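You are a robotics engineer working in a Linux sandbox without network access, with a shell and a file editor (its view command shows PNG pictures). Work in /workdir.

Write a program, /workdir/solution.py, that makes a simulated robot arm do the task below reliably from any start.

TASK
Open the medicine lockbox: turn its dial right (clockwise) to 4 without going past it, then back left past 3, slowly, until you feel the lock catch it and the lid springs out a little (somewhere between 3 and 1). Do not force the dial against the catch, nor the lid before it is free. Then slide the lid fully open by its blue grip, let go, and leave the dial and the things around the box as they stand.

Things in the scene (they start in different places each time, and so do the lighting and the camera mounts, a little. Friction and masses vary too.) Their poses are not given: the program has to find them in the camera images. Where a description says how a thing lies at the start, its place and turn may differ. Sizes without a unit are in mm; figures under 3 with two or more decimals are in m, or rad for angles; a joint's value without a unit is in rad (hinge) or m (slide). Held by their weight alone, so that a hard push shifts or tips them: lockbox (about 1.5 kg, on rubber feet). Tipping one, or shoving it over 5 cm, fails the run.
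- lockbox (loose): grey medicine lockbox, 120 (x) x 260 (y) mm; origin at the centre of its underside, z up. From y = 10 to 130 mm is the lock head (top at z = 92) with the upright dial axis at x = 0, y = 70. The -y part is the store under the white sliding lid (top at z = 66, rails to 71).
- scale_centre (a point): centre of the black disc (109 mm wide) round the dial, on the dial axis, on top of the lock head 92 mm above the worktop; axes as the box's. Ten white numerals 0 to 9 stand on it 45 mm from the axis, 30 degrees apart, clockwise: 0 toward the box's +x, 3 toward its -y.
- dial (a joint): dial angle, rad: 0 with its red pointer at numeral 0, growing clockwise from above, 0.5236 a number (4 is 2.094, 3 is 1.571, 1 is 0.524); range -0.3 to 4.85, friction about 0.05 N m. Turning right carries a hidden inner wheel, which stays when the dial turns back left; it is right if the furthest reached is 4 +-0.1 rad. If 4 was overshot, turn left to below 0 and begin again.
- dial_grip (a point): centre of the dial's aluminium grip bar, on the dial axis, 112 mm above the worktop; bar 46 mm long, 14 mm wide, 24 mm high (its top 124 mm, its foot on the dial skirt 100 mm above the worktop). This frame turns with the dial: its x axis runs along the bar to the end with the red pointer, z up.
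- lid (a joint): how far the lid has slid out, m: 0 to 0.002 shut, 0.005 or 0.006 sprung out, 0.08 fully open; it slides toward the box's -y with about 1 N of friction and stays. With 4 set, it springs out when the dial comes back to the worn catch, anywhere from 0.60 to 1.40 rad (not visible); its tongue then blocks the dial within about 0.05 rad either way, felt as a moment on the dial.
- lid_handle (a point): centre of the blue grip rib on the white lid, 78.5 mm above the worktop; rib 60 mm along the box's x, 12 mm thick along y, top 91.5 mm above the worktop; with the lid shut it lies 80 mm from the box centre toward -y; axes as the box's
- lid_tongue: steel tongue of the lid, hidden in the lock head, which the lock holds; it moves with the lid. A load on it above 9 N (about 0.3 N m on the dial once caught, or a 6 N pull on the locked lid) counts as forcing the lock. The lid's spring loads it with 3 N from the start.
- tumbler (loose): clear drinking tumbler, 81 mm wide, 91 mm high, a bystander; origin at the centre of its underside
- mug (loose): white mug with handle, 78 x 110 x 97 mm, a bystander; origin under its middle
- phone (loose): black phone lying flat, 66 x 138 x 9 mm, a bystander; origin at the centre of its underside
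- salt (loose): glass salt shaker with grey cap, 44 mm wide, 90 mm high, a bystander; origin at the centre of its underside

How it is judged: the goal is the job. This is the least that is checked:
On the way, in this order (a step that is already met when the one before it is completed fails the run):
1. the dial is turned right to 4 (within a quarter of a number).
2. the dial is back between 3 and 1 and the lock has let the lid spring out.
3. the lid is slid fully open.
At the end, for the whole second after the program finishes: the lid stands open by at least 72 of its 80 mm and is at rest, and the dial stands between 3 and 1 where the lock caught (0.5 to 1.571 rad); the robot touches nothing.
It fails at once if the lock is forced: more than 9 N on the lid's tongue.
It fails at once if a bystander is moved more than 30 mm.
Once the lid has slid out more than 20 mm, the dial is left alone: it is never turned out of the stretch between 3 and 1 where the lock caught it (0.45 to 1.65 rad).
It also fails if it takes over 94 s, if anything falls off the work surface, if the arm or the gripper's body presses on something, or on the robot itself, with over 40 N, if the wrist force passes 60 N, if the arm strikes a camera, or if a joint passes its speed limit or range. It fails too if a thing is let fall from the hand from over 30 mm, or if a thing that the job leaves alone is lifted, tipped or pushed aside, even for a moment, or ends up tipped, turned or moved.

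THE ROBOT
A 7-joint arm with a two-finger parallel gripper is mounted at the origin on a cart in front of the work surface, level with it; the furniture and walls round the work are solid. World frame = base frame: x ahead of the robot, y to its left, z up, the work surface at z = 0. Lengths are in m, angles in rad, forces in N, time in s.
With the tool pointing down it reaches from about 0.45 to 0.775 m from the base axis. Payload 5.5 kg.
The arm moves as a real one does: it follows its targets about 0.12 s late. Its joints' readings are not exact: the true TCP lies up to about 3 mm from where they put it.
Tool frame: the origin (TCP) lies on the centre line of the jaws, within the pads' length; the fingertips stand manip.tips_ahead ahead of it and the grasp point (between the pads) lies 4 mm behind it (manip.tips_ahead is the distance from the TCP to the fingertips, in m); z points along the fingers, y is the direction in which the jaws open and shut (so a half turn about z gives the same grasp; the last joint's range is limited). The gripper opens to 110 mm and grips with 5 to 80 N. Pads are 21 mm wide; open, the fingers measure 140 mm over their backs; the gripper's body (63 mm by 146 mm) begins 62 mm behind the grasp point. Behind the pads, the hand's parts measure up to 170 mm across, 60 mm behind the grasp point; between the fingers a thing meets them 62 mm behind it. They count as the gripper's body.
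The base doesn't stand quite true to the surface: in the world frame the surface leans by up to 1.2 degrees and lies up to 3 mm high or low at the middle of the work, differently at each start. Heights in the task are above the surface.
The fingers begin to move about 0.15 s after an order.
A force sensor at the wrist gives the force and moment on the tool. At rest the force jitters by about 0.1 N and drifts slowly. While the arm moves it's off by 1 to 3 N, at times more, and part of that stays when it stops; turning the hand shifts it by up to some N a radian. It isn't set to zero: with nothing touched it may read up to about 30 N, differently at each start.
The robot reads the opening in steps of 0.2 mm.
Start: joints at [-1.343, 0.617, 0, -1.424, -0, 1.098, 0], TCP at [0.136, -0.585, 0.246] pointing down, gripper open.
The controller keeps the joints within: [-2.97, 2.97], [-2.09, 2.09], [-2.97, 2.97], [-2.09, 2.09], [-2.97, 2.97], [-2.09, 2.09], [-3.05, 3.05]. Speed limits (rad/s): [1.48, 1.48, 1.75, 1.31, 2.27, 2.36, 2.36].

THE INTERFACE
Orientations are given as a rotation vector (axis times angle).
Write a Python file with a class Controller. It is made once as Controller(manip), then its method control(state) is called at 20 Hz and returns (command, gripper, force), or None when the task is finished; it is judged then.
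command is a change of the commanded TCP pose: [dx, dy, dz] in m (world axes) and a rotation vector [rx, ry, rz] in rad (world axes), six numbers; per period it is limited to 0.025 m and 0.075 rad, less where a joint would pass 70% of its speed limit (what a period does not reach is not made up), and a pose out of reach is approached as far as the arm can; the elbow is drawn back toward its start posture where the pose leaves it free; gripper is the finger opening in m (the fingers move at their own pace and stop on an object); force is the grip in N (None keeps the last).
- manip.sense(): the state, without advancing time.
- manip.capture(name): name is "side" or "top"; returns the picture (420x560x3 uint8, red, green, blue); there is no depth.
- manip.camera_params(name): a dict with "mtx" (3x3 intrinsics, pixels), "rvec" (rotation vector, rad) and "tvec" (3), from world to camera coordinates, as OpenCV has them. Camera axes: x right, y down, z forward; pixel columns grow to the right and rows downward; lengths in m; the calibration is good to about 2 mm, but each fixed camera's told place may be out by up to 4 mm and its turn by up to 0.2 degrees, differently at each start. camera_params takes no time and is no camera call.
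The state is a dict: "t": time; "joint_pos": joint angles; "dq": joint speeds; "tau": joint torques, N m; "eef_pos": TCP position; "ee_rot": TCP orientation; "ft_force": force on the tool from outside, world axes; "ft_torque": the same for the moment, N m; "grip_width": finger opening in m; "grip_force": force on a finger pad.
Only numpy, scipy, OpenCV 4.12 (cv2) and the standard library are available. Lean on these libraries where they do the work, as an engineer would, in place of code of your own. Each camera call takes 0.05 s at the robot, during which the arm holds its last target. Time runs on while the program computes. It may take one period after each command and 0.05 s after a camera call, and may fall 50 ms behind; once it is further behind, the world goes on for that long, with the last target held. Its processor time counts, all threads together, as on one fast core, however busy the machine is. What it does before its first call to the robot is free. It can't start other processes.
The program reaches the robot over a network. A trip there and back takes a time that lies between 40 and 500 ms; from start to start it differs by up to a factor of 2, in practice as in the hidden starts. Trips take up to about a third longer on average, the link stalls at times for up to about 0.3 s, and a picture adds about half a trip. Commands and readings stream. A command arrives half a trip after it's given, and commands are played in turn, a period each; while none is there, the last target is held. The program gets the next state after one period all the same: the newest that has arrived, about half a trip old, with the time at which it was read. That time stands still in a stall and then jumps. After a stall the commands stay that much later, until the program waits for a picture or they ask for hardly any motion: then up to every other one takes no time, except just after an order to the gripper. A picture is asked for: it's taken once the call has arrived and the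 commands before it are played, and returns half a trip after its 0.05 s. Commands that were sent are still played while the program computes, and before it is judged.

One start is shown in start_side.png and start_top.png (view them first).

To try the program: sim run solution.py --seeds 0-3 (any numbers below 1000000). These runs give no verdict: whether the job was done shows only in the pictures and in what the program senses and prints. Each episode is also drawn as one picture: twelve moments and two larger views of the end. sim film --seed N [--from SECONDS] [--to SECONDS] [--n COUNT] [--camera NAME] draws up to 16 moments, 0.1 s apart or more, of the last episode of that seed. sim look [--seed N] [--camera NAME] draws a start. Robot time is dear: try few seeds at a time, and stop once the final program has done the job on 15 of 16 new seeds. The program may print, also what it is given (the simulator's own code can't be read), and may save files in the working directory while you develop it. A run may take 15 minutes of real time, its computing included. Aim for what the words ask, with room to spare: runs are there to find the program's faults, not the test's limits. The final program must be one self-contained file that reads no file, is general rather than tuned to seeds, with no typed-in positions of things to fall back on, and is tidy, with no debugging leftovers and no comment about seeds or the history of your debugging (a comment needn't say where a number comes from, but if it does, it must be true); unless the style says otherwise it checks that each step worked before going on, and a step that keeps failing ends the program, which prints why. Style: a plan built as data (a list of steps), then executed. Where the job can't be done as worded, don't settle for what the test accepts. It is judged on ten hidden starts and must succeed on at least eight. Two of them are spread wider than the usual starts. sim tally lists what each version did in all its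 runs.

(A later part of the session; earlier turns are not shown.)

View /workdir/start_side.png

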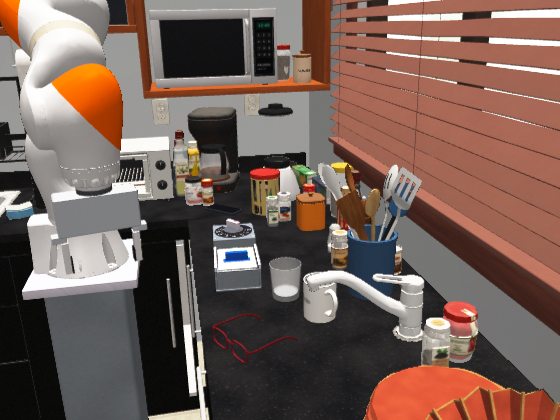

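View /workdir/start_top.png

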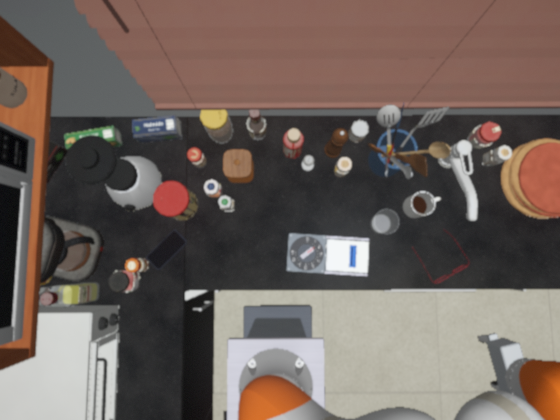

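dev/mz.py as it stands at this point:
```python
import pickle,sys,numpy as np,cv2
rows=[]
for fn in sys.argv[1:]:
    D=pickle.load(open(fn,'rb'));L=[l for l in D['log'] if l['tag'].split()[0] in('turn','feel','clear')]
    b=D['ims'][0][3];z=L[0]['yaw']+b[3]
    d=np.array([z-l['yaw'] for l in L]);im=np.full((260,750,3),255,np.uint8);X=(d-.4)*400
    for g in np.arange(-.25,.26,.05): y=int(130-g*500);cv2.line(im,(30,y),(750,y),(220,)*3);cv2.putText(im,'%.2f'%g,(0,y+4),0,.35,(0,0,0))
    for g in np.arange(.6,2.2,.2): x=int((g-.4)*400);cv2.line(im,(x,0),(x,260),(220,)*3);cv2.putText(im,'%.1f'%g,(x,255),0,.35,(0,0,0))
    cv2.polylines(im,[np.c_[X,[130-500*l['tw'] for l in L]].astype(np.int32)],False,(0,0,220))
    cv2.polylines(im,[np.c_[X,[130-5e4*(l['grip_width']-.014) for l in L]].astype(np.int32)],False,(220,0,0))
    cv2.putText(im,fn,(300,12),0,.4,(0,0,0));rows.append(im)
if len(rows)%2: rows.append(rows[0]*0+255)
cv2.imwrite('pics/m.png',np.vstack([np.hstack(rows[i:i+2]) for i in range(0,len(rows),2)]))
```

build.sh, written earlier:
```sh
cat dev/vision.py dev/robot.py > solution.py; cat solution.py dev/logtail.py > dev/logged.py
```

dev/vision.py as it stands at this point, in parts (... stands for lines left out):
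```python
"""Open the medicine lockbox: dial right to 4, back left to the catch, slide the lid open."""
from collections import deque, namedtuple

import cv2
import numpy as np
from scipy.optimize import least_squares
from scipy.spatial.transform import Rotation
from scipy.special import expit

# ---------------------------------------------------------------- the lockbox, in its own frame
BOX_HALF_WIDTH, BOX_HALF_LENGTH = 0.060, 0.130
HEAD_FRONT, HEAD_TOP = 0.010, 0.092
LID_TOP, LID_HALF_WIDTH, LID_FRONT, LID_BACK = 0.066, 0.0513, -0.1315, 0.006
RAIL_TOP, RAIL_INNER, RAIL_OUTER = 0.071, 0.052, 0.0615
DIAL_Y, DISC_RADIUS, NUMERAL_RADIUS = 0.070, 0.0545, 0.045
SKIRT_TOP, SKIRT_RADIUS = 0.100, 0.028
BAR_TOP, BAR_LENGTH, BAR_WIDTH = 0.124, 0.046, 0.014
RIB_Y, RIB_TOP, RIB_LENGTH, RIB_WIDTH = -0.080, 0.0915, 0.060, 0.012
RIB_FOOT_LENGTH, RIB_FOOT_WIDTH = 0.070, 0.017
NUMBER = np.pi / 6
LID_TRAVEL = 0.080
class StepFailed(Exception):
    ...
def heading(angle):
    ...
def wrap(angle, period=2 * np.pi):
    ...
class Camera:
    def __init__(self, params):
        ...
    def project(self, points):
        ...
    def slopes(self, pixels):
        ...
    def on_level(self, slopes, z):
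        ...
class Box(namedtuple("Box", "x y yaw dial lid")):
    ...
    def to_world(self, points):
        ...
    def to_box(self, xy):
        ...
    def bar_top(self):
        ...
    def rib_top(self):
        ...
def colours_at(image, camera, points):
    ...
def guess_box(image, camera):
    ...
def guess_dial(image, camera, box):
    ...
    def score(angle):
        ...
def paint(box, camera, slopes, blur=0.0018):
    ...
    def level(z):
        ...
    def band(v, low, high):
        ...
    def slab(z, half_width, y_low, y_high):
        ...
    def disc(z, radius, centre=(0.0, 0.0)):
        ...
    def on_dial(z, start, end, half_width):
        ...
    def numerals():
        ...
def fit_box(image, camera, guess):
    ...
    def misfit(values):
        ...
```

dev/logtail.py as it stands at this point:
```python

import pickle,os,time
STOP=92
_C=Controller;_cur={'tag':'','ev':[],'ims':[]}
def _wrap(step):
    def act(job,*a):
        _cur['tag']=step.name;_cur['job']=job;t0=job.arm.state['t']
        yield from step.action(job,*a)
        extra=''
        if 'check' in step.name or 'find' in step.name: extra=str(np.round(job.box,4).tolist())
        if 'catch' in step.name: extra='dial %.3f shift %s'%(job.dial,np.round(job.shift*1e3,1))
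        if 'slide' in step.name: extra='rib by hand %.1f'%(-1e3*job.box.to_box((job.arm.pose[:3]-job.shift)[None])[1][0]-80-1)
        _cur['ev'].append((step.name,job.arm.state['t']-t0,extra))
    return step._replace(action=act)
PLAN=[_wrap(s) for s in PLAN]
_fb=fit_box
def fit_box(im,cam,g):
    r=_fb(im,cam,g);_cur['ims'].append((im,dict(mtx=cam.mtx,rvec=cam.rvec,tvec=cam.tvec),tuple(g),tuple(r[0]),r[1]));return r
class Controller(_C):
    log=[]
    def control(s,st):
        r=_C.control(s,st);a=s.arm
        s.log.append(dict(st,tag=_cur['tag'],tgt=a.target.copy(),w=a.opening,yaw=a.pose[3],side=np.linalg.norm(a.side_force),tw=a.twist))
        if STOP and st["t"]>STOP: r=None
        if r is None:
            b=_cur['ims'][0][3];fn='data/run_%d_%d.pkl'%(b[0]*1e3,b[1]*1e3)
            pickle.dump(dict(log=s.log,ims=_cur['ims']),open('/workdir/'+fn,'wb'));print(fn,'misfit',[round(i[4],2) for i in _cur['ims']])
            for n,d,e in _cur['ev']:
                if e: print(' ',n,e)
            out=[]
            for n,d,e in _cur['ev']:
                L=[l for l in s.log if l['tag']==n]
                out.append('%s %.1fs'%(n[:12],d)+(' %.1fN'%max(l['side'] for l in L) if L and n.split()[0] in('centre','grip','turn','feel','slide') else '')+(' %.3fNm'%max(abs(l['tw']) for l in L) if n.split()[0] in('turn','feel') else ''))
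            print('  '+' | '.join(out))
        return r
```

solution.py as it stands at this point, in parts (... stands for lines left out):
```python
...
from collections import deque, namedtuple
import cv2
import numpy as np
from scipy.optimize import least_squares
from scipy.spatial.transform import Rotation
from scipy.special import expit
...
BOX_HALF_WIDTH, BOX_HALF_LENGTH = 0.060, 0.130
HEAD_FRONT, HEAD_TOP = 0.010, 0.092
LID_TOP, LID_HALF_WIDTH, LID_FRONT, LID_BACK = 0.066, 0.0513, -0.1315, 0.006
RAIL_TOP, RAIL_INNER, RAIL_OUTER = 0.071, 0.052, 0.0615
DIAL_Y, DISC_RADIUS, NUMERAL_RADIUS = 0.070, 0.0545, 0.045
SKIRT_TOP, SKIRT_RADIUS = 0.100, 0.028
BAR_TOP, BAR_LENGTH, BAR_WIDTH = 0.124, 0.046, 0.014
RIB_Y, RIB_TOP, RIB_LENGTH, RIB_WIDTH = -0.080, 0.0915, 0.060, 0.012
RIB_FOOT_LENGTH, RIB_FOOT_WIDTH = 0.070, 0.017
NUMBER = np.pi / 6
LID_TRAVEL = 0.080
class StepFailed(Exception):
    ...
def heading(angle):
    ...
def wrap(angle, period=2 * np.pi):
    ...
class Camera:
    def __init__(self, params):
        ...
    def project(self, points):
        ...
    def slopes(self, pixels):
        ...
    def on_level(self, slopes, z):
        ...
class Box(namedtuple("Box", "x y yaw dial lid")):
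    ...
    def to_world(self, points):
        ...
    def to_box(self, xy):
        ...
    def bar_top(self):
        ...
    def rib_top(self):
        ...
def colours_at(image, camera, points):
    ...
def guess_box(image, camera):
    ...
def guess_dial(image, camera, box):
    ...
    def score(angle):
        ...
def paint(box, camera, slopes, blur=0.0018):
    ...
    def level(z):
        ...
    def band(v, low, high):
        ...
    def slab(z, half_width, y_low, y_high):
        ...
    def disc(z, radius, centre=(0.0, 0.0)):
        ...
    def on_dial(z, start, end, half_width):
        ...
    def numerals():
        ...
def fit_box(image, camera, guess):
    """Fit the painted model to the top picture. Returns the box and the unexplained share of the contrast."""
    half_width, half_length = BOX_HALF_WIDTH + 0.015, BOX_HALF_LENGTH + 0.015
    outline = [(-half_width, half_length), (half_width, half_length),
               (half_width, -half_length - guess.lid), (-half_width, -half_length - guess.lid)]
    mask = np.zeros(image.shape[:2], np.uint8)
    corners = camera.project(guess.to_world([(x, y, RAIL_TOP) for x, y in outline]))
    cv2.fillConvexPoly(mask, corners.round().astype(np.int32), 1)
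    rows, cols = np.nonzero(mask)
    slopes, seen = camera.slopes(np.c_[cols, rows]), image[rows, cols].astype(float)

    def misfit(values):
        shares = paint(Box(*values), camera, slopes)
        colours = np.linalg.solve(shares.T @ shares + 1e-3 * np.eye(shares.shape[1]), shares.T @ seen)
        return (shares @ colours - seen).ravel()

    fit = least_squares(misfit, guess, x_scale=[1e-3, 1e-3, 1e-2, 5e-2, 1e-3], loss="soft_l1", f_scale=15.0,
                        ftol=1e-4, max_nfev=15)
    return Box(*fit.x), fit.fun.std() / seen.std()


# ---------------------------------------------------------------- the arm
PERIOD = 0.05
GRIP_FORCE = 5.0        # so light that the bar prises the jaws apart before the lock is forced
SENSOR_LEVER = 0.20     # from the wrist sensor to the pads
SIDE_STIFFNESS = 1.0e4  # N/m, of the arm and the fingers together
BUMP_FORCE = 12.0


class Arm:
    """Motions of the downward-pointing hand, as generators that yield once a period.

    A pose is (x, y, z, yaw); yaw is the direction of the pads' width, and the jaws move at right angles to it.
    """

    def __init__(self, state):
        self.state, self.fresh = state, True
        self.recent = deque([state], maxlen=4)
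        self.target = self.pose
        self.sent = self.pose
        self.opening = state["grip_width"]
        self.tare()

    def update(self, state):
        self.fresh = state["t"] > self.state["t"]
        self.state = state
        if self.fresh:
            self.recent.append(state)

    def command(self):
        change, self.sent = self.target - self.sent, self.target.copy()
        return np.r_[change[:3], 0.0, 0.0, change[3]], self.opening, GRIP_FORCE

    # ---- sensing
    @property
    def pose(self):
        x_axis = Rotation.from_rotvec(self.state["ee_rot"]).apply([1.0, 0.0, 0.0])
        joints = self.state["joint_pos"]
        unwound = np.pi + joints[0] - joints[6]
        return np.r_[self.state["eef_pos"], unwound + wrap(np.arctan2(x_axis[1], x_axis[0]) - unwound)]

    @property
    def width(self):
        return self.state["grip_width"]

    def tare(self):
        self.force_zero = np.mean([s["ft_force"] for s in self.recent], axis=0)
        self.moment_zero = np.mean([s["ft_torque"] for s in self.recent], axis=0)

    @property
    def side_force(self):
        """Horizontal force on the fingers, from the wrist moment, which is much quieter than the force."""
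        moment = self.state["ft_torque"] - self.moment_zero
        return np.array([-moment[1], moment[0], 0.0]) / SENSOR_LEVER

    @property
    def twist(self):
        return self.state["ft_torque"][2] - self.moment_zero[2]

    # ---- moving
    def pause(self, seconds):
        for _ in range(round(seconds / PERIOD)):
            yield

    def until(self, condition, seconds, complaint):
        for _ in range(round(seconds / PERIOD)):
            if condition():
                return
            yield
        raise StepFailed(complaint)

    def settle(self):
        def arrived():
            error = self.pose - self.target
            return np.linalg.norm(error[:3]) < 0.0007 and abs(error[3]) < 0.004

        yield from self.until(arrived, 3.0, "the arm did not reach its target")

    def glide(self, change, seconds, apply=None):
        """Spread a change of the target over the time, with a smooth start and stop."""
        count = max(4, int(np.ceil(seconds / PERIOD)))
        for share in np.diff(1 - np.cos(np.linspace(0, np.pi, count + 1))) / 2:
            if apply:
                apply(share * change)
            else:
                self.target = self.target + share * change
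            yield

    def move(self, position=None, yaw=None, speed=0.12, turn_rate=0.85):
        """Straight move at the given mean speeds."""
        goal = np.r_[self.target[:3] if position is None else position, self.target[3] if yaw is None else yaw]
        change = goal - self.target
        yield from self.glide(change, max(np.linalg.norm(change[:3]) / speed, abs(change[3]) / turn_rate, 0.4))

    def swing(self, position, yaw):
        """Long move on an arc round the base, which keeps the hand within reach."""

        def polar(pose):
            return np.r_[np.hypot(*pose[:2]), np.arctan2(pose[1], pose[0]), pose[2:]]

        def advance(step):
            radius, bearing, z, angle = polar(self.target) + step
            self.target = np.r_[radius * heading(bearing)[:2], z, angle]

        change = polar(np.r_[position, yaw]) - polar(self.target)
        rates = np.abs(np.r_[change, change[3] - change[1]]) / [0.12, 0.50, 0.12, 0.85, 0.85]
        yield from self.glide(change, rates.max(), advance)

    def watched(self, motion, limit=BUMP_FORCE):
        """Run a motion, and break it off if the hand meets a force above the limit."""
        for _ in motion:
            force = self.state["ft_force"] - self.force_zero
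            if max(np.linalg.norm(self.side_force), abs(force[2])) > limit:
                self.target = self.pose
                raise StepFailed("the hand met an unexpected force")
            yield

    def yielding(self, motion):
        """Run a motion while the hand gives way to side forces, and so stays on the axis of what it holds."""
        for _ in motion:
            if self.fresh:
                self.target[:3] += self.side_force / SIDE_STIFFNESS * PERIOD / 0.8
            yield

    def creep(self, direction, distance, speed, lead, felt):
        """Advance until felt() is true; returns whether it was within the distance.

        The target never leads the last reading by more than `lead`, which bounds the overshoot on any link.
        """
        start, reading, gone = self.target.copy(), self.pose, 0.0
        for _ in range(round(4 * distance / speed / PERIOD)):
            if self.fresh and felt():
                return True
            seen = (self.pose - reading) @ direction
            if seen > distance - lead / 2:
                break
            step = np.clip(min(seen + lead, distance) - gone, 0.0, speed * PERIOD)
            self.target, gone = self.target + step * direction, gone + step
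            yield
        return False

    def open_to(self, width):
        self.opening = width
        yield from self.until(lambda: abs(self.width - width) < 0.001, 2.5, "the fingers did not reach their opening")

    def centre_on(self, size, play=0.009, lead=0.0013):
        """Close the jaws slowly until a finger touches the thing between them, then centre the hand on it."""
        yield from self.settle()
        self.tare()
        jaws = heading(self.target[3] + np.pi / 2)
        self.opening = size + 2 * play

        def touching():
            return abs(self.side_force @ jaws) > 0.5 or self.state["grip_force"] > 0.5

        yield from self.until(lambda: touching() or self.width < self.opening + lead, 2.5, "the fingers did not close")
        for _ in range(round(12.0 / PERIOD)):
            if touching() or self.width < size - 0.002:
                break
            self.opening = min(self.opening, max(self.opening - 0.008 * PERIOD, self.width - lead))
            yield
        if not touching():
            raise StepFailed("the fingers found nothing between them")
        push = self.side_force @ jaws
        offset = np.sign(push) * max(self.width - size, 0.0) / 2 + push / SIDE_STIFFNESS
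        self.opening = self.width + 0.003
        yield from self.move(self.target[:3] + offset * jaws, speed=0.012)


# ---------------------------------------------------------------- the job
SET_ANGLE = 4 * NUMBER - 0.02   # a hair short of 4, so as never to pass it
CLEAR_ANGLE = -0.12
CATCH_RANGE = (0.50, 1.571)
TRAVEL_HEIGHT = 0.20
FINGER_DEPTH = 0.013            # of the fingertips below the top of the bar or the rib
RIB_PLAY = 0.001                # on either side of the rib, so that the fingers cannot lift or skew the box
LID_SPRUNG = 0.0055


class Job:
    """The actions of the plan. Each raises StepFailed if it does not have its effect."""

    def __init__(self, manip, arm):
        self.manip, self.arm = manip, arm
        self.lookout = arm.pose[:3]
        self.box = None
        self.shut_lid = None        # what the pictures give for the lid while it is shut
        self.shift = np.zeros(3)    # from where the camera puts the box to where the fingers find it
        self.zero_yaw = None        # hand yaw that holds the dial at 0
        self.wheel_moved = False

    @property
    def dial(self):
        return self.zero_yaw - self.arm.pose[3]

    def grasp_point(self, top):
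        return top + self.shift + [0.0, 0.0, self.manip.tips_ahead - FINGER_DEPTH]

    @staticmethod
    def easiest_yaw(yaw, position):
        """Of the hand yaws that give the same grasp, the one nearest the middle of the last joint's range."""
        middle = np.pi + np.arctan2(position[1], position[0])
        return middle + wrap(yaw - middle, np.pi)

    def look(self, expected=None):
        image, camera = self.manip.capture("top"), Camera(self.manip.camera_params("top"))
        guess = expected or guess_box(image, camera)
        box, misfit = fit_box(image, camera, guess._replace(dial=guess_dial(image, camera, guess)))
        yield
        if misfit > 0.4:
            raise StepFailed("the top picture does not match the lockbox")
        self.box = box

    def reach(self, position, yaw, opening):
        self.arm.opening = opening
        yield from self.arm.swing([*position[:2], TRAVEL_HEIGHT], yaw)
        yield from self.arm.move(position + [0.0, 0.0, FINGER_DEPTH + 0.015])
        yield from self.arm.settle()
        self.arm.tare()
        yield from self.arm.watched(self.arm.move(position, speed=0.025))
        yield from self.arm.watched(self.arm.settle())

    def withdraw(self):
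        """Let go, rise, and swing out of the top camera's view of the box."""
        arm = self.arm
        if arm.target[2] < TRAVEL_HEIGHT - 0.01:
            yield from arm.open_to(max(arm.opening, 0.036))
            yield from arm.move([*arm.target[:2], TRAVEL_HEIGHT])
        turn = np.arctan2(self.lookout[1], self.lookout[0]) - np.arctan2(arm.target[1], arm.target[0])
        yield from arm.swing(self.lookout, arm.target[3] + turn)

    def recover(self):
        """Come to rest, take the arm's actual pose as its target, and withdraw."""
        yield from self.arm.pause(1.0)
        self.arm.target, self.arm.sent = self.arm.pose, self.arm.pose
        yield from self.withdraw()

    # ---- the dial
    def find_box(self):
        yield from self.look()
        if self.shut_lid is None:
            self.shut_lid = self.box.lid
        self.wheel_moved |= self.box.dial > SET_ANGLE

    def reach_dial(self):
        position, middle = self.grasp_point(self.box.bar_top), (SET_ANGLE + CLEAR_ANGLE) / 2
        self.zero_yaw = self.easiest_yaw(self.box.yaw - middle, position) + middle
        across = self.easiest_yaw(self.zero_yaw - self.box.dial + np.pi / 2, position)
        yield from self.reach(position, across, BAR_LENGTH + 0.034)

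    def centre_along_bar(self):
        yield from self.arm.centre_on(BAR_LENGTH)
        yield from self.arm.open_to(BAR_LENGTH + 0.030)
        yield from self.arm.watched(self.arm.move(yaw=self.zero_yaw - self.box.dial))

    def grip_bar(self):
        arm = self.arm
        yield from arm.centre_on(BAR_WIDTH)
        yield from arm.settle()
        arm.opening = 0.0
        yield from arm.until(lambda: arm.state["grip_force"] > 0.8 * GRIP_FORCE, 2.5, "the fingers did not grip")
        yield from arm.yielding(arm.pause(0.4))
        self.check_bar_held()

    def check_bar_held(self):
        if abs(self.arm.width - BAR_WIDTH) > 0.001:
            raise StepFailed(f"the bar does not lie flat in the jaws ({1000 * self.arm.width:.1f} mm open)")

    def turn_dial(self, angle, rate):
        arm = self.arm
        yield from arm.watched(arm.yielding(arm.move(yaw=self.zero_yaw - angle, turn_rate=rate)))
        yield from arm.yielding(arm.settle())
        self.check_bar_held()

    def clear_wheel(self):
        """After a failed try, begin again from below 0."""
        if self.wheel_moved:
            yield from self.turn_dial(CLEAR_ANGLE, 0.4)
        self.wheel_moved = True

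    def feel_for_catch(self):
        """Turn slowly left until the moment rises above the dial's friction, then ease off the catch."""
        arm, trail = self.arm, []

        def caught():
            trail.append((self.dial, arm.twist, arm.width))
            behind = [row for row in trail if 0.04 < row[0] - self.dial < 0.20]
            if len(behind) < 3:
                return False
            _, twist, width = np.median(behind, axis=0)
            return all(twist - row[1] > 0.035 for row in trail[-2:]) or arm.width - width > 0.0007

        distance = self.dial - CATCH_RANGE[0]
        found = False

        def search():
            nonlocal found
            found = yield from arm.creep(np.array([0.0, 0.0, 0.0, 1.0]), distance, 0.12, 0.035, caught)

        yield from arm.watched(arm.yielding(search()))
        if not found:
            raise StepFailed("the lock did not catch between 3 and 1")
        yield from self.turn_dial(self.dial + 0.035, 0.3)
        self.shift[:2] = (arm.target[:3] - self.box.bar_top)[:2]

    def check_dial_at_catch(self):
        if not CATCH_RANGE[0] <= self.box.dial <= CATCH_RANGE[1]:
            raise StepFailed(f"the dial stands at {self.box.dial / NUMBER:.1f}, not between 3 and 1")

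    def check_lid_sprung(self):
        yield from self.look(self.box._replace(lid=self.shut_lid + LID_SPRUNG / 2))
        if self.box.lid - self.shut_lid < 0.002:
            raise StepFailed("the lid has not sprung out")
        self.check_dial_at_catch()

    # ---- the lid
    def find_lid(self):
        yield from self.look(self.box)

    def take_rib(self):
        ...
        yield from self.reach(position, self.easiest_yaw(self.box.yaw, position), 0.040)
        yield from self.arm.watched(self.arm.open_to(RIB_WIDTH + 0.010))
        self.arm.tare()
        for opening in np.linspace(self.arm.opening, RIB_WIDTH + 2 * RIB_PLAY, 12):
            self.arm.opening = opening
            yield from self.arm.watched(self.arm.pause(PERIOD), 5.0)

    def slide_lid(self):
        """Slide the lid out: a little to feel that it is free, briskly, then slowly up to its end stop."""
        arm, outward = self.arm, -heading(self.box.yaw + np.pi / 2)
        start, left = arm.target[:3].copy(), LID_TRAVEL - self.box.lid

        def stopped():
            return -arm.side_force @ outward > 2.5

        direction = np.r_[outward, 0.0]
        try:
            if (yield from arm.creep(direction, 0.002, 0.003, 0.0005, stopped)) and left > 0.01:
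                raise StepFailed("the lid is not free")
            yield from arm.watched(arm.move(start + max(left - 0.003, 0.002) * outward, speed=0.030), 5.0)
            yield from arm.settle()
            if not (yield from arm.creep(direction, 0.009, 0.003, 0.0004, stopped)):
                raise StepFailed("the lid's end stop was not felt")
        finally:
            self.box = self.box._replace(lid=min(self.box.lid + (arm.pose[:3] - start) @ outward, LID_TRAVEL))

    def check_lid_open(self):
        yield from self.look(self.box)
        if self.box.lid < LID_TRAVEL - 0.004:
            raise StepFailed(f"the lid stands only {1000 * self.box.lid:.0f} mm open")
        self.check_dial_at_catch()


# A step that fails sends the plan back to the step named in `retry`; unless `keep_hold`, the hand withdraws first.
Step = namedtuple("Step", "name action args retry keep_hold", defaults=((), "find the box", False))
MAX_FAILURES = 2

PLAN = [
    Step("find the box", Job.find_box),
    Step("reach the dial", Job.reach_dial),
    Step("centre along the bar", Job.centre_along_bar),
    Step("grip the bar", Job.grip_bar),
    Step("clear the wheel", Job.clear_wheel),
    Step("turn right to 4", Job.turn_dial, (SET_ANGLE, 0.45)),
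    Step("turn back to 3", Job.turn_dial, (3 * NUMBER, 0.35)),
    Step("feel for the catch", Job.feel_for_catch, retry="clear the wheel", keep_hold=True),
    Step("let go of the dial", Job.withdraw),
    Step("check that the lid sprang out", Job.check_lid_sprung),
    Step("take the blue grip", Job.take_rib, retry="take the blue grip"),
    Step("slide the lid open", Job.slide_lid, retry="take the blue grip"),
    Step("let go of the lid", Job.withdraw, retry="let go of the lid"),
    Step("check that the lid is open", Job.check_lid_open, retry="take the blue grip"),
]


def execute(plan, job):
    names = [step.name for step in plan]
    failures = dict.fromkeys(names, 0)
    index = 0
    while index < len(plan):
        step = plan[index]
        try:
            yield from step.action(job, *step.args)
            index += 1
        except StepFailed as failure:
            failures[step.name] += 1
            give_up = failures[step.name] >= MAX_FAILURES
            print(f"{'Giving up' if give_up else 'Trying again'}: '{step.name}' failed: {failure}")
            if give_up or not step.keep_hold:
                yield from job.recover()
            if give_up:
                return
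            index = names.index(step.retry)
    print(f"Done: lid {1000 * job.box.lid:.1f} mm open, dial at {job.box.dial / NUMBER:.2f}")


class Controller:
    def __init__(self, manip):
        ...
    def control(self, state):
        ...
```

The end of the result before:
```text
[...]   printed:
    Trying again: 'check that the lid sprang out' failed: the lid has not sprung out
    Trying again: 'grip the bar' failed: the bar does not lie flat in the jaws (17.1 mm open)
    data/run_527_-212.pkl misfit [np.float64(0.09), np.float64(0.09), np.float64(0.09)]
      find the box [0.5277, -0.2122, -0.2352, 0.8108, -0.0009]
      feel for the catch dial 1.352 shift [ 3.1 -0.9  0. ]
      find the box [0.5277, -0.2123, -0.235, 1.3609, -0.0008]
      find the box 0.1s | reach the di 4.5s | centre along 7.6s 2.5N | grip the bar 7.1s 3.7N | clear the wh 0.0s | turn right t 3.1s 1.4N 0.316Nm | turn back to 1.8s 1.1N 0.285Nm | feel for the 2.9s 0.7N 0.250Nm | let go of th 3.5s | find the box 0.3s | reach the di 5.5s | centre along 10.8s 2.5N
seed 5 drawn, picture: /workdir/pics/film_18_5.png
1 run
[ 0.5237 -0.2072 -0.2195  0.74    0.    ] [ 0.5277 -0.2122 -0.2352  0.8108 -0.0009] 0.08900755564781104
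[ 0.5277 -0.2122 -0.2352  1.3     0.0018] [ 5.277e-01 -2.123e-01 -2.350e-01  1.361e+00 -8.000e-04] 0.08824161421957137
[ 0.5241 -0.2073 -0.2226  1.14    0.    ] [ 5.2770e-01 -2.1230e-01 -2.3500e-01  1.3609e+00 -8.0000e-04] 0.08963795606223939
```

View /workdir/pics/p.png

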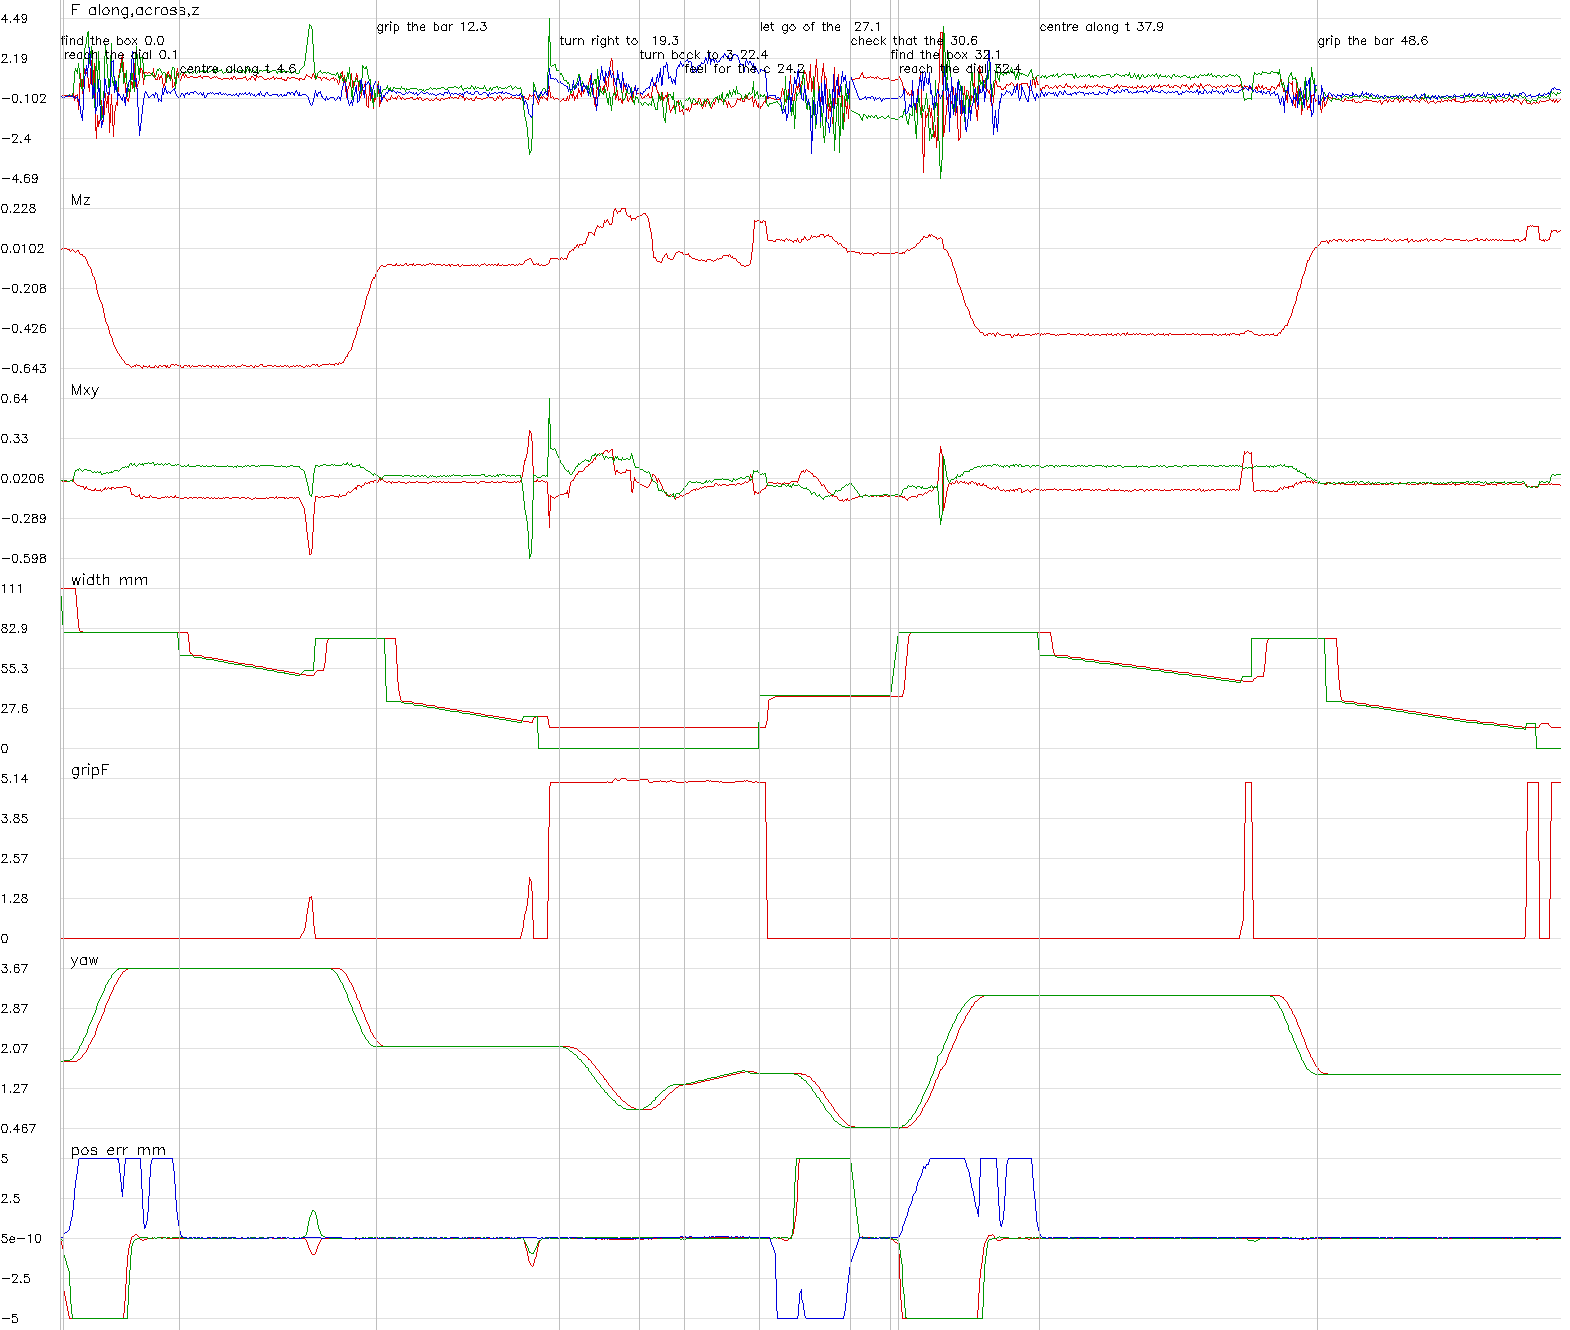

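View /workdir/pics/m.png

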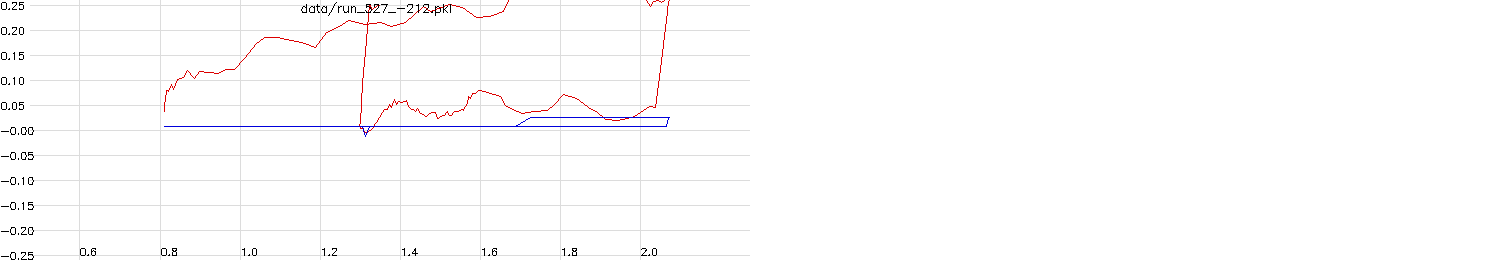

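```bash
cd /workdir; python3 - <<'E'
s=open('dev/robot.py').read()
def rep(a,b):
    global s
    assert s.count(a)==1,a
    s=s.replace(a,b)
def between(a,b,new):
    global s
    i=s.index(a);j=s.index(b,i);s=s[:i]+new+s[j:]
rep('''GRIP_FORCE = 5.0        # so light that the bar prises the jaws apart before the lock is forced
''','''TOUCH_GRIP = 5.0
FEELING_GRIP = 6.0      # so light that the bar prises the jaws apart before the lock is forced
SETTING_GRIP = 12.0     # keeps the bar flat in the jaws while it drags the inner wheel
''')
rep('''        self.opening = state["grip_width"]
''','''        self.opening, self.grip = state["grip_width"], TOUCH_GRIP
''')
rep("self.opening, GRIP_FORCE","self.opening, self.grip")
between("    def glide(","    def watched(",'''    @staticmethod
    def ease(seconds):
        """The share of a move that is done after each period, with a smooth start and stop."""
        count = int(np.ceil(max(seconds, 0.4) / PERIOD))
        return (1 - np.cos(np.linspace(0, np.pi, count + 1))) / 2

    def move(self, position=None, yaw=None, speed=0.12, turn_rate=0.85):
        """Straight move at the given mean speeds."""
        goal = np.r_[self.target[:3] if position is None else position, self.target[3] if yaw is None else yaw]
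        change = goal - self.target
        for share in np.diff(self.ease(max(np.linalg.norm(change[:3]) / speed, abs(change[3]) / turn_rate))):
            self.target = self.target + share * change
            yield

    def swing(self, position, yaw):
        """Long move on an arc round the base, which keeps the hand within reach."""
        start, goal = (np.r_[np.hypot(*pose[:2]), bearing(pose), pose[2:]] for pose in (self.target, np.r_[position, yaw]))
        change = goal - start
        seconds = np.abs(np.r_[change, change[3] - change[1]]) / [0.12, 0.50, 0.12, 0.85, 0.85]
        for share in self.ease(seconds.max())[1:]:
            radius, angle, *rest = start + share * change
            self.target = np.r_[radius * heading(angle)[:2], rest]
            yield

''')
between("    def creep(","    def open_to(",'''    def creep(self, direction, distance, speed, lead, felt, complaint):
        """Advance until felt() is true, which it must be within the distance.

        The target never leads the last reading by more than `lead`, which bounds the overshoot on any link.
        """
        start, gone = self.target.copy(), 0.0
        for _ in range(round(CREEP_TIME / PERIOD)):
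            if self.fresh and felt():
                return
            seen = (self.pose - start) @ direction
            if seen > distance - lead / 2:
                break
            step = np.clip(min(seen + lead, distance) - gone, 0.0, speed * PERIOD)
            self.target, gone = self.target + step * direction, gone + step
            yield
        raise StepFailed(complaint)

''')
rep("BUMP_FORCE = 12.0\n","BUMP_FORCE = 12.0\nCREEP_TIME = 25.0       # longest that any feeling motion may take\n")
rep("def centre_on(self, size, play=0.009, lead=0.0013)","def centre_on(self, size, play, lead=0.0013)")
rep("round(12.0 / PERIOD)","round(CREEP_TIME / PERIOD)")
rep('''        self.opening = self.width + 0.003
        yield from self.move(self.target[:3] + offset * jaws, speed=0.012)
''','''        self.opening = self.width + 0.004
        yield from self.move(self.target[:3] + offset * jaws, speed=0.012)
        yield from self.open_to(self.opening)
        yield from self.settle()
''')
rep('''        self.opening = width
''','''        self.opening, self.grip = width, TOUCH_GRIP
''')
between("SET_ANGLE =","TRAVEL_HEIGHT =",'''SET_ANGLE = 4 * NUMBER - 0.015  # a hair short of 4, so as never to pass it
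OVERSHOT_ANGLE = 4 * NUMBER + 0.08
CLEAR_ANGLE = -0.12
CATCH_RANGE = (0.50, 3 * NUMBER)
SEARCH_END = 0.45
''')
rep("LID_SPRUNG = 0.0055\n","LID_SPRUNG = 0.0025             # least movement of the lid that counts as sprung out\n")
rep('''        self.wheel_moved = False
''','''        self.doubt = 0.009          # how far the dial may be from where it is thought to be
        self.wheel_wrong = False
''')
rep('''    def grasp_point(''','''    def locked(self):
        return self.box.lid - self.shut_lid < LID_SPRUNG

    def must_clear_wheel(self):
        return self.locked() and self.wheel_wrong

    def grasp_point(''')
rep("middle = np.pi + np.arctan2(position[1], position[0])","middle = np.pi + bearing(position)")
rep('''            yield from arm.open_to(max(arm.opening, 0.036))''','''            yield from arm.open_to(min(arm.width + 0.022, 0.10))''')
rep('''        turn = np.arctan2(self.lookout[1], self.lookout[0]) - np.arctan2(arm.target[1], arm.target[0])
        yield from arm.swing(self.lookout, arm.target[3] + turn)''','''        yield from arm.swing(self.lookout, arm.target[3] + bearing(self.lookout) - bearing(arm.target))''')
rep("self.wheel_moved |= self.box.dial > SET_ANGLE","self.wheel_wrong |= self.box.dial > OVERSHOT_ANGLE")
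rep("centre_on(BAR_LENGTH)","centre_on(BAR_LENGTH, self.doubt)")
between("    def grip_bar(","    def check_dial_at_catch(",'''    def grip_bar(self):
        arm = self.arm
        yield from arm.centre_on(BAR_WIDTH, self.doubt)
        arm.opening = BAR_WIDTH + 0.001
        yield from arm.pause(0.2)
        arm.opening = 0.0
        yield from arm.until(lambda: arm.state["grip_force"] > 0.8 * TOUCH_GRIP, 2.5, "the fingers did not grip")
        yield from arm.yielding(arm.pause(0.4))
        self.check_bar_held(0.001)
        self.shift[:2], self.doubt = (arm.target[:3] - self.box.bar_top)[:2], 0.002

    def check_bar_held(self, tolerance):
        if abs(self.arm.width - BAR_WIDTH) > tolerance:
            raise StepFailed(f"the bar does not lie flat in the jaws ({1000 * self.arm.width:.1f} mm open)")

    def turn_dial(self, angle, rate, grip):
        arm = self.arm
        arm.grip = grip
        for _ in arm.watched(arm.yielding(chain(arm.move(yaw=self.zero_yaw - angle, turn_rate=rate), arm.settle()))):
            self.check_bar_held(0.003)
            yield
        self.check_bar_held(0.0013)

    def clear_wheel(self):
        yield from self.turn_dial(CLEAR_ANGLE, 0.4, FEELING_GRIP)
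        self.wheel_wrong = False

    def feel_for_catch(self):
        """Turn slowly left until the dial is blocked, then ease it off the tongue.

        Friction ripples and the sensor's zero drifts as the hand turns, so a high moment alone proves nothing:
        the catch is a steep rise of the moment that also begins to prise the jaws apart.
        """
        arm, trail = self.arm, []

        def caught():
            trail.append((self.dial, arm.twist, arm.width))
            angles, twists, widths = np.transpose(trail)
            behind = angles - self.dial
            rise = twists[behind < 0.05].max() - arm.twist
            prised = arm.width - widths[behind < 0.12].min()
            return (rise > 0.07 and prised > 0.0003) or prised > 0.0014

        left, complaint = np.array([0.0, 0.0, 0.0, 1.0]), "the lock did not catch between 3 and 1"
        try:
            yield from arm.watched(arm.yielding(arm.creep(left, self.dial - SEARCH_END, 0.12, 0.035, caught, complaint)))
        except StepFailed:
            self.wheel_wrong = self.dial < CATCH_RANGE[0]
            raise
        yield from self.turn_dial(self.dial + 0.055, 0.3, FEELING_GRIP)

''')
rep('''        yield from self.look(self.box._replace(lid=self.shut_lid + LID_SPRUNG / 2))
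        if self.box.lid - self.shut_lid < 0.002:''','''        yield from self.look(self.box._replace(lid=self.shut_lid + LID_SPRUNG))
        if self.locked():''')
rep('''    def find_lid(self):
        yield from self.look(self.box)

''','')
between("    def slide_lid(","    def check_lid_open(",'''    def slide_lid(self):
        """Slide the lid out briskly, and the last of the way slowly until its end stop is felt."""
        arm, outward = self.arm, -heading(self.box.yaw + np.pi / 2)
        start, drag = arm.target[:3].copy(), []
        nearly_open = start + max(LID_TRAVEL - self.box.lid - 0.0025, 0.0) * outward

        def resistance():
            return -arm.side_force @ outward

        try:
            for _ in arm.watched(chain(arm.move(nearly_open, speed=0.030), arm.settle()), 5.0):
                drag.append(resistance())
                yield
            limit = max(np.median(drag), 1.0) + 0.7
            yield from arm.creep(np.r_[outward, 0.0], 0.009, 0.002, 0.00025, lambda: resistance() > limit,
                                 "the lid's end stop was not felt")
        finally:
            self.box = self.box._replace(lid=min(self.box.lid + (arm.pose[:3] - start) @ outward, LID_TRAVEL))
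        arm.target[:3] -= RIB_PLAY * outward

''')
between("# A step that fails sends","def execute(",'''# A step is skipped if it has a `when` that does not hold. One that fails sends the plan back to the step
# named in `retry`; the hand withdraws first, unless the step says `keep_hold`.
Step = namedtuple("Step", "name action args when retry keep_hold", defaults=((), None, "find the box", False))
MAX_FAILURES = 2

PLAN = [
    Step("find the box", Job.find_box),
    Step("reach the dial", Job.reach_dial, when=Job.locked),
    Step("centre along the bar", Job.centre_along_bar, when=Job.locked),
    Step("grip the bar", Job.grip_bar, when=Job.locked),
    Step("clear the wheel", Job.clear_wheel, when=Job.must_clear_wheel),
    Step("turn right to 4", Job.turn_dial, (SET_ANGLE, 0.45, SETTING_GRIP), when=Job.locked),
    Step("turn back to 3", Job.turn_dial, (3 * NUMBER, 0.35, FEELING_GRIP), when=Job.locked),
    Step("feel for the catch", Job.feel_for_catch, when=Job.locked, retry="clear the wheel", keep_hold=True),
    Step("let go of the dial", Job.withdraw, when=Job.locked),
    Step("check that the lid sprang out", Job.check_lid_sprung),
    Step("take the blue grip", Job.take_rib, retry="take the blue grip"),
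    Step("slide the lid open", Job.slide_lid, retry="take the blue grip"),
    Step("let go of the lid", Job.withdraw, retry="let go of the lid"),
    Step("check that the lid is open", Job.check_lid_open, retry="take the blue grip"),
]


''')
rep('''            yield from step.action(job, *step.args)
''','''            if step.when is None or step.when(job):
                yield from step.action(job, *step.args)
''')
open('dev/robot.py','w').write(s)
s=open('dev/vision.py').read()
rep("from collections import deque, namedtuple\n","from collections import deque, namedtuple\nfrom itertools import chain\n")
rep("def wrap(",'''def bearing(point):
    return np.arctan2(point[1], point[0])


def wrap(''')
open('dev/vision.py','w').write(s)
E
sed -i "s/\[round(i\[4\],2)/[round(float(i[4]),2)/" dev/logtail.py
rm data/run*; sh dev/build.sh; sim run dev/logged.py --seeds 5-8; python3 dev/mz.py data/run*
```

View /workdir/pics/m.png

```text
seed 5: ran (56.21 s, 0.36 s of it while the program computed)
  peaks (forces smoothed over 0.04 s; joint_speed as a share of its limit): {'wrist_N': 5.14, 'joint_speed': 0.48}
  printed:
    Done: lid 77.4 mm open, dial at 1.26
    data/run_527_-212.pkl misfit [0.09, 0.1, 0.2]
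      find the box [0.5277, -0.2122, -0.2352, 0.8108, -0.0009]
      feel for the catch dial 0.648 shift [ 3.2 -0.8  0. ]
      check that the lid sprang out [0.5277, -0.2123, -0.2351, 0.6637, 0.0049]
      slide the lid open rib by hand 80.1
      check that the lid is open [0.5278, -0.2125, -0.2354, 0.6617, 0.0774]
      find the box 0.1s | reach the di 4.5s | centre along 7.8s 2.5N | grip the bar 7.3s 3.0N | turn right t 3.1s 1.8N 0.317Nm | turn back to 1.8s 1.4N 0.289Nm | feel for the 10.7s 0.8N 0.288Nm | let go of th 3.5s | check that t 0.5s | take the blu 5.3s | slide the li 6.8s 1.6N | let go of th 2.6s | check that t 0.8s
seed 6: ran (54.98 s, 0.31 s of it while the program computed)
  peaks (forces smoothed over 0.04 s; joint_speed as a share of its limit): {'wrist_N': 6.83, 'joint_speed': 0.49}
  printed:
    Done: lid 80.0 mm open, dial at 2.42
    data/run_597_-154.pkl misfit [0.09, 0.11, 0.26]
      find the box [0.5973, -0.1547, -0.2558, 0.7284, 0.0009]
      feel for the catch dial 1.242 shift [2.4 0.9 0. ]
      check that the lid sprang out [0.5972, -0.1547, -0.2557, 1.2666, 0.0072]
      slide the lid open rib by hand 80.9
      check that the lid is open [0.5972, -0.1549, -0.2544, 1.269, 0.08]
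      find the box 0.3s | reach the di 4.8s | centre along 9.9s 3.9N | grip the bar 7.8s 3.5N | turn right t 3.2s 1.4N 0.248Nm | turn back to 1.8s 1.0N 0.495Nm | feel for the 4.1s 1.2N 0.321Nm | let go of th 3.6s | check that t 0.4s | take the blu 6.5s | slide the li 7.8s 1.6N | let go of th 3.1s | check that t 0.4s
seed 7: stopped at 39.33 s: the arm or the gripper's body pressed on something with over 40 N (gripper body/arm wrist3 on utensils_c11) (39.33 s, 0.19 s of it while the program computed)
  peaks (forces smoothed over 0.04 s; joint_speed as a share of its limit): {'wrist_N': 41.69, 'joint_speed': 0.49}
seed 8: ran (55.09 s, 0.22 s of it while the program computed)
  peaks (forces smoothed over 0.04 s; joint_speed as a share of its limit): {'wrist_N': 6.32, 'joint_speed': 0.45}
  printed:
    Done: lid 80.5 mm open, dial at 1.90
    data/run_442_22.pkl misfit [0.08, 0.09, 0.18]
      find the box [0.4421, 0.0225, 0.1762, 0.937, 0.0015]
      feel for the catch dial 0.993 shift [2.8 3.4 0. ]
      check that the lid sprang out [0.4421, 0.0226, 0.1758, 0.9962, 0.0071]
      slide the lid open rib by hand 81.0
      check that the lid is open [0.4422, 0.0223, 0.1757, 0.9963, 0.0805]
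      find the box 0.3s | reach the di 5.4s | centre along 7.5s 3.4N | grip the bar 5.2s 3.2N | turn right t 2.9s 1.3N 0.137Nm | turn back to 1.8s 1.1N 0.171Nm | feel for the 6.7s 1.3N 0.209Nm | let go of th 4.3s | check that t 0.4s | take the blu 6.4s | slide the li 9.0s 1.8N | let go of th 3.6s | check that t 0.4s
seed 5 drawn, picture: /workdir/pics/film_22_5.png
seed 6 drawn, picture: /workdir/pics/film_22_6.png
seed 7 drawn, picture: /workdir/pics/film_22_7.png
seed 8 drawn, picture: /workdir/pics/film_22_8.png
4 run
```

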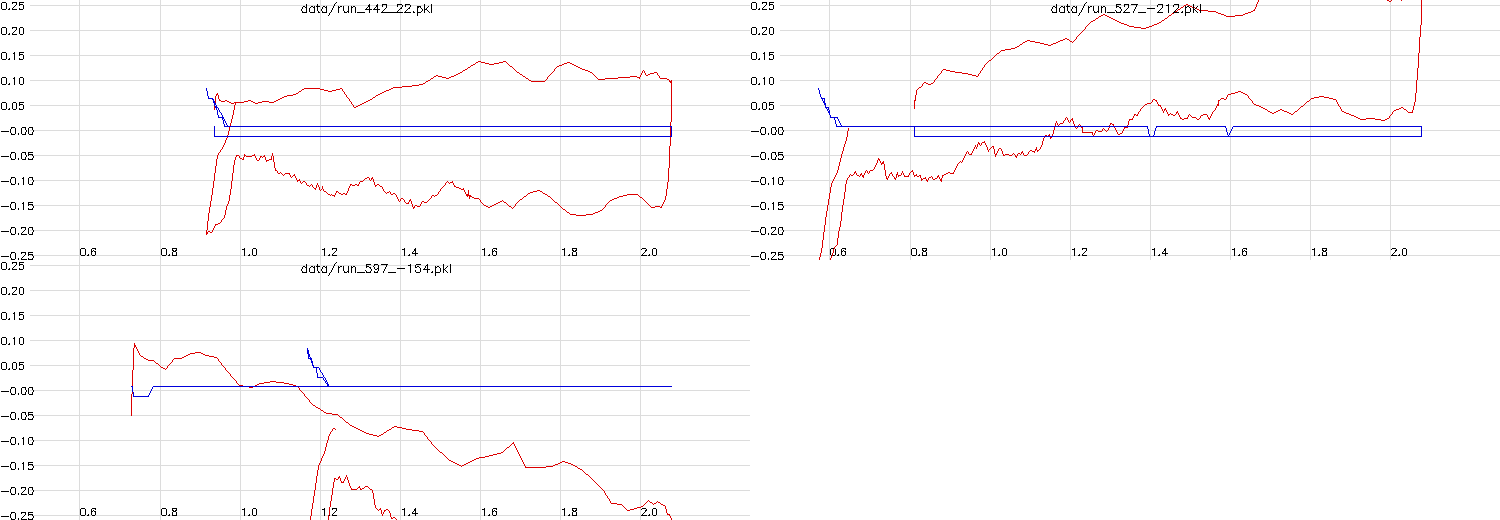

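View /workdir/pics/film_22_7.png

```bash
cd /workdir; sim film --seed 7 --from 35.5 --to 39.3 --n 6 --camera top; python3 - <<'E'
import sys,pickle;sys.path.insert(0,'dev')
from vision import *
d=pickle.load(open('data/g07.pkl','rb'))
cv2.imwrite('pics/u.png',np.hstack([cv2.resize(d['top'][80:280,300:500],None,fx=4,fy=4,interpolation=2),cv2.resize(d['side'][140:340,260:460],None,fx=4,fy=4,interpolation=2)])[...,::-1])
E
```

View /workdir/pics/u.png

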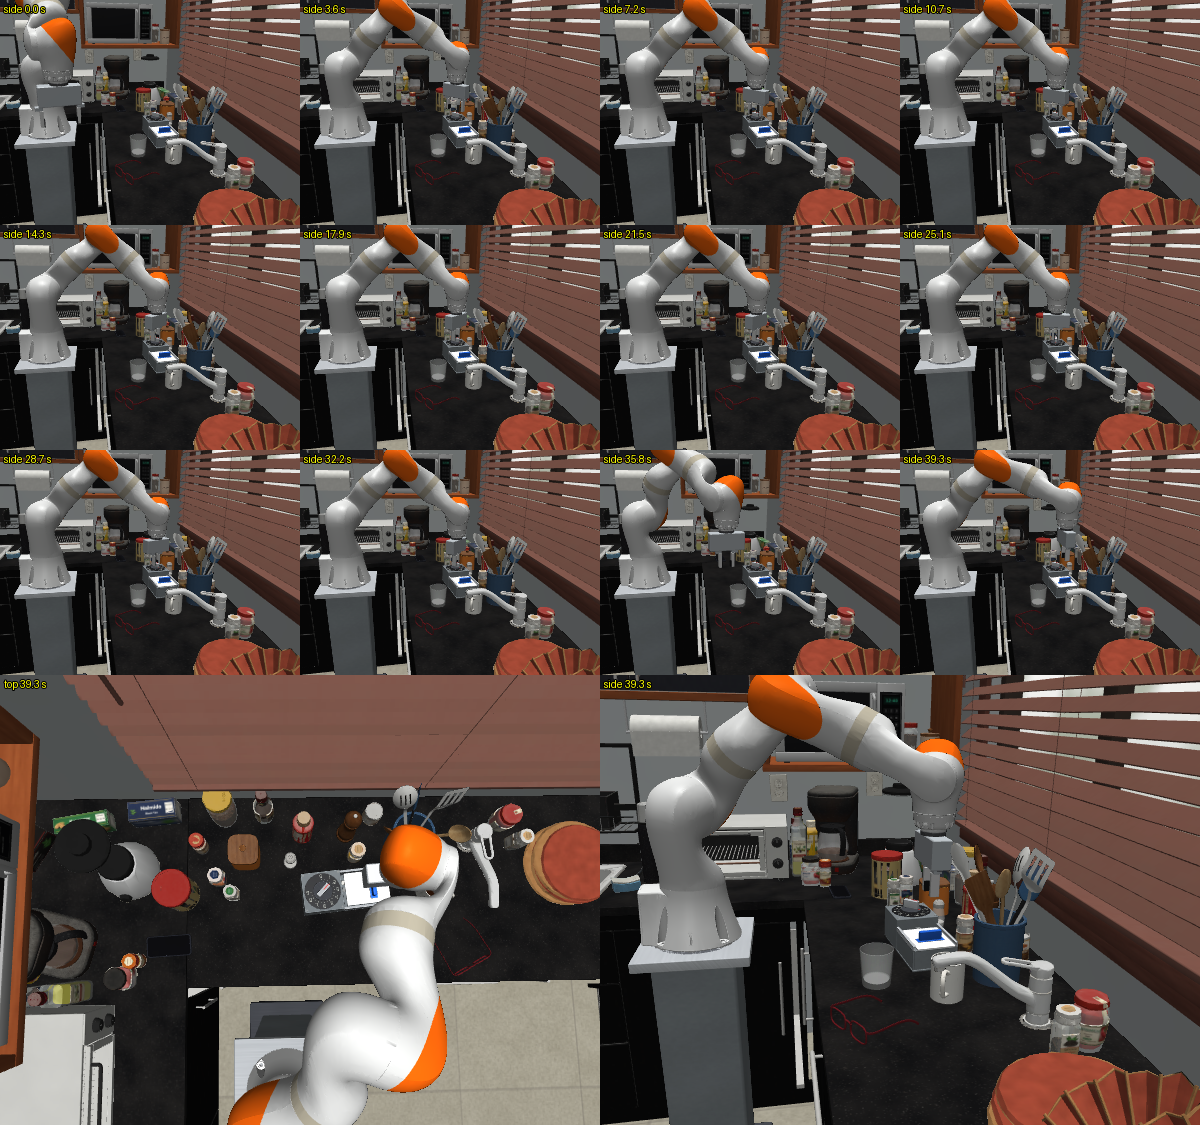

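```text
picture: /workdir/pics/part_0_7.png
```

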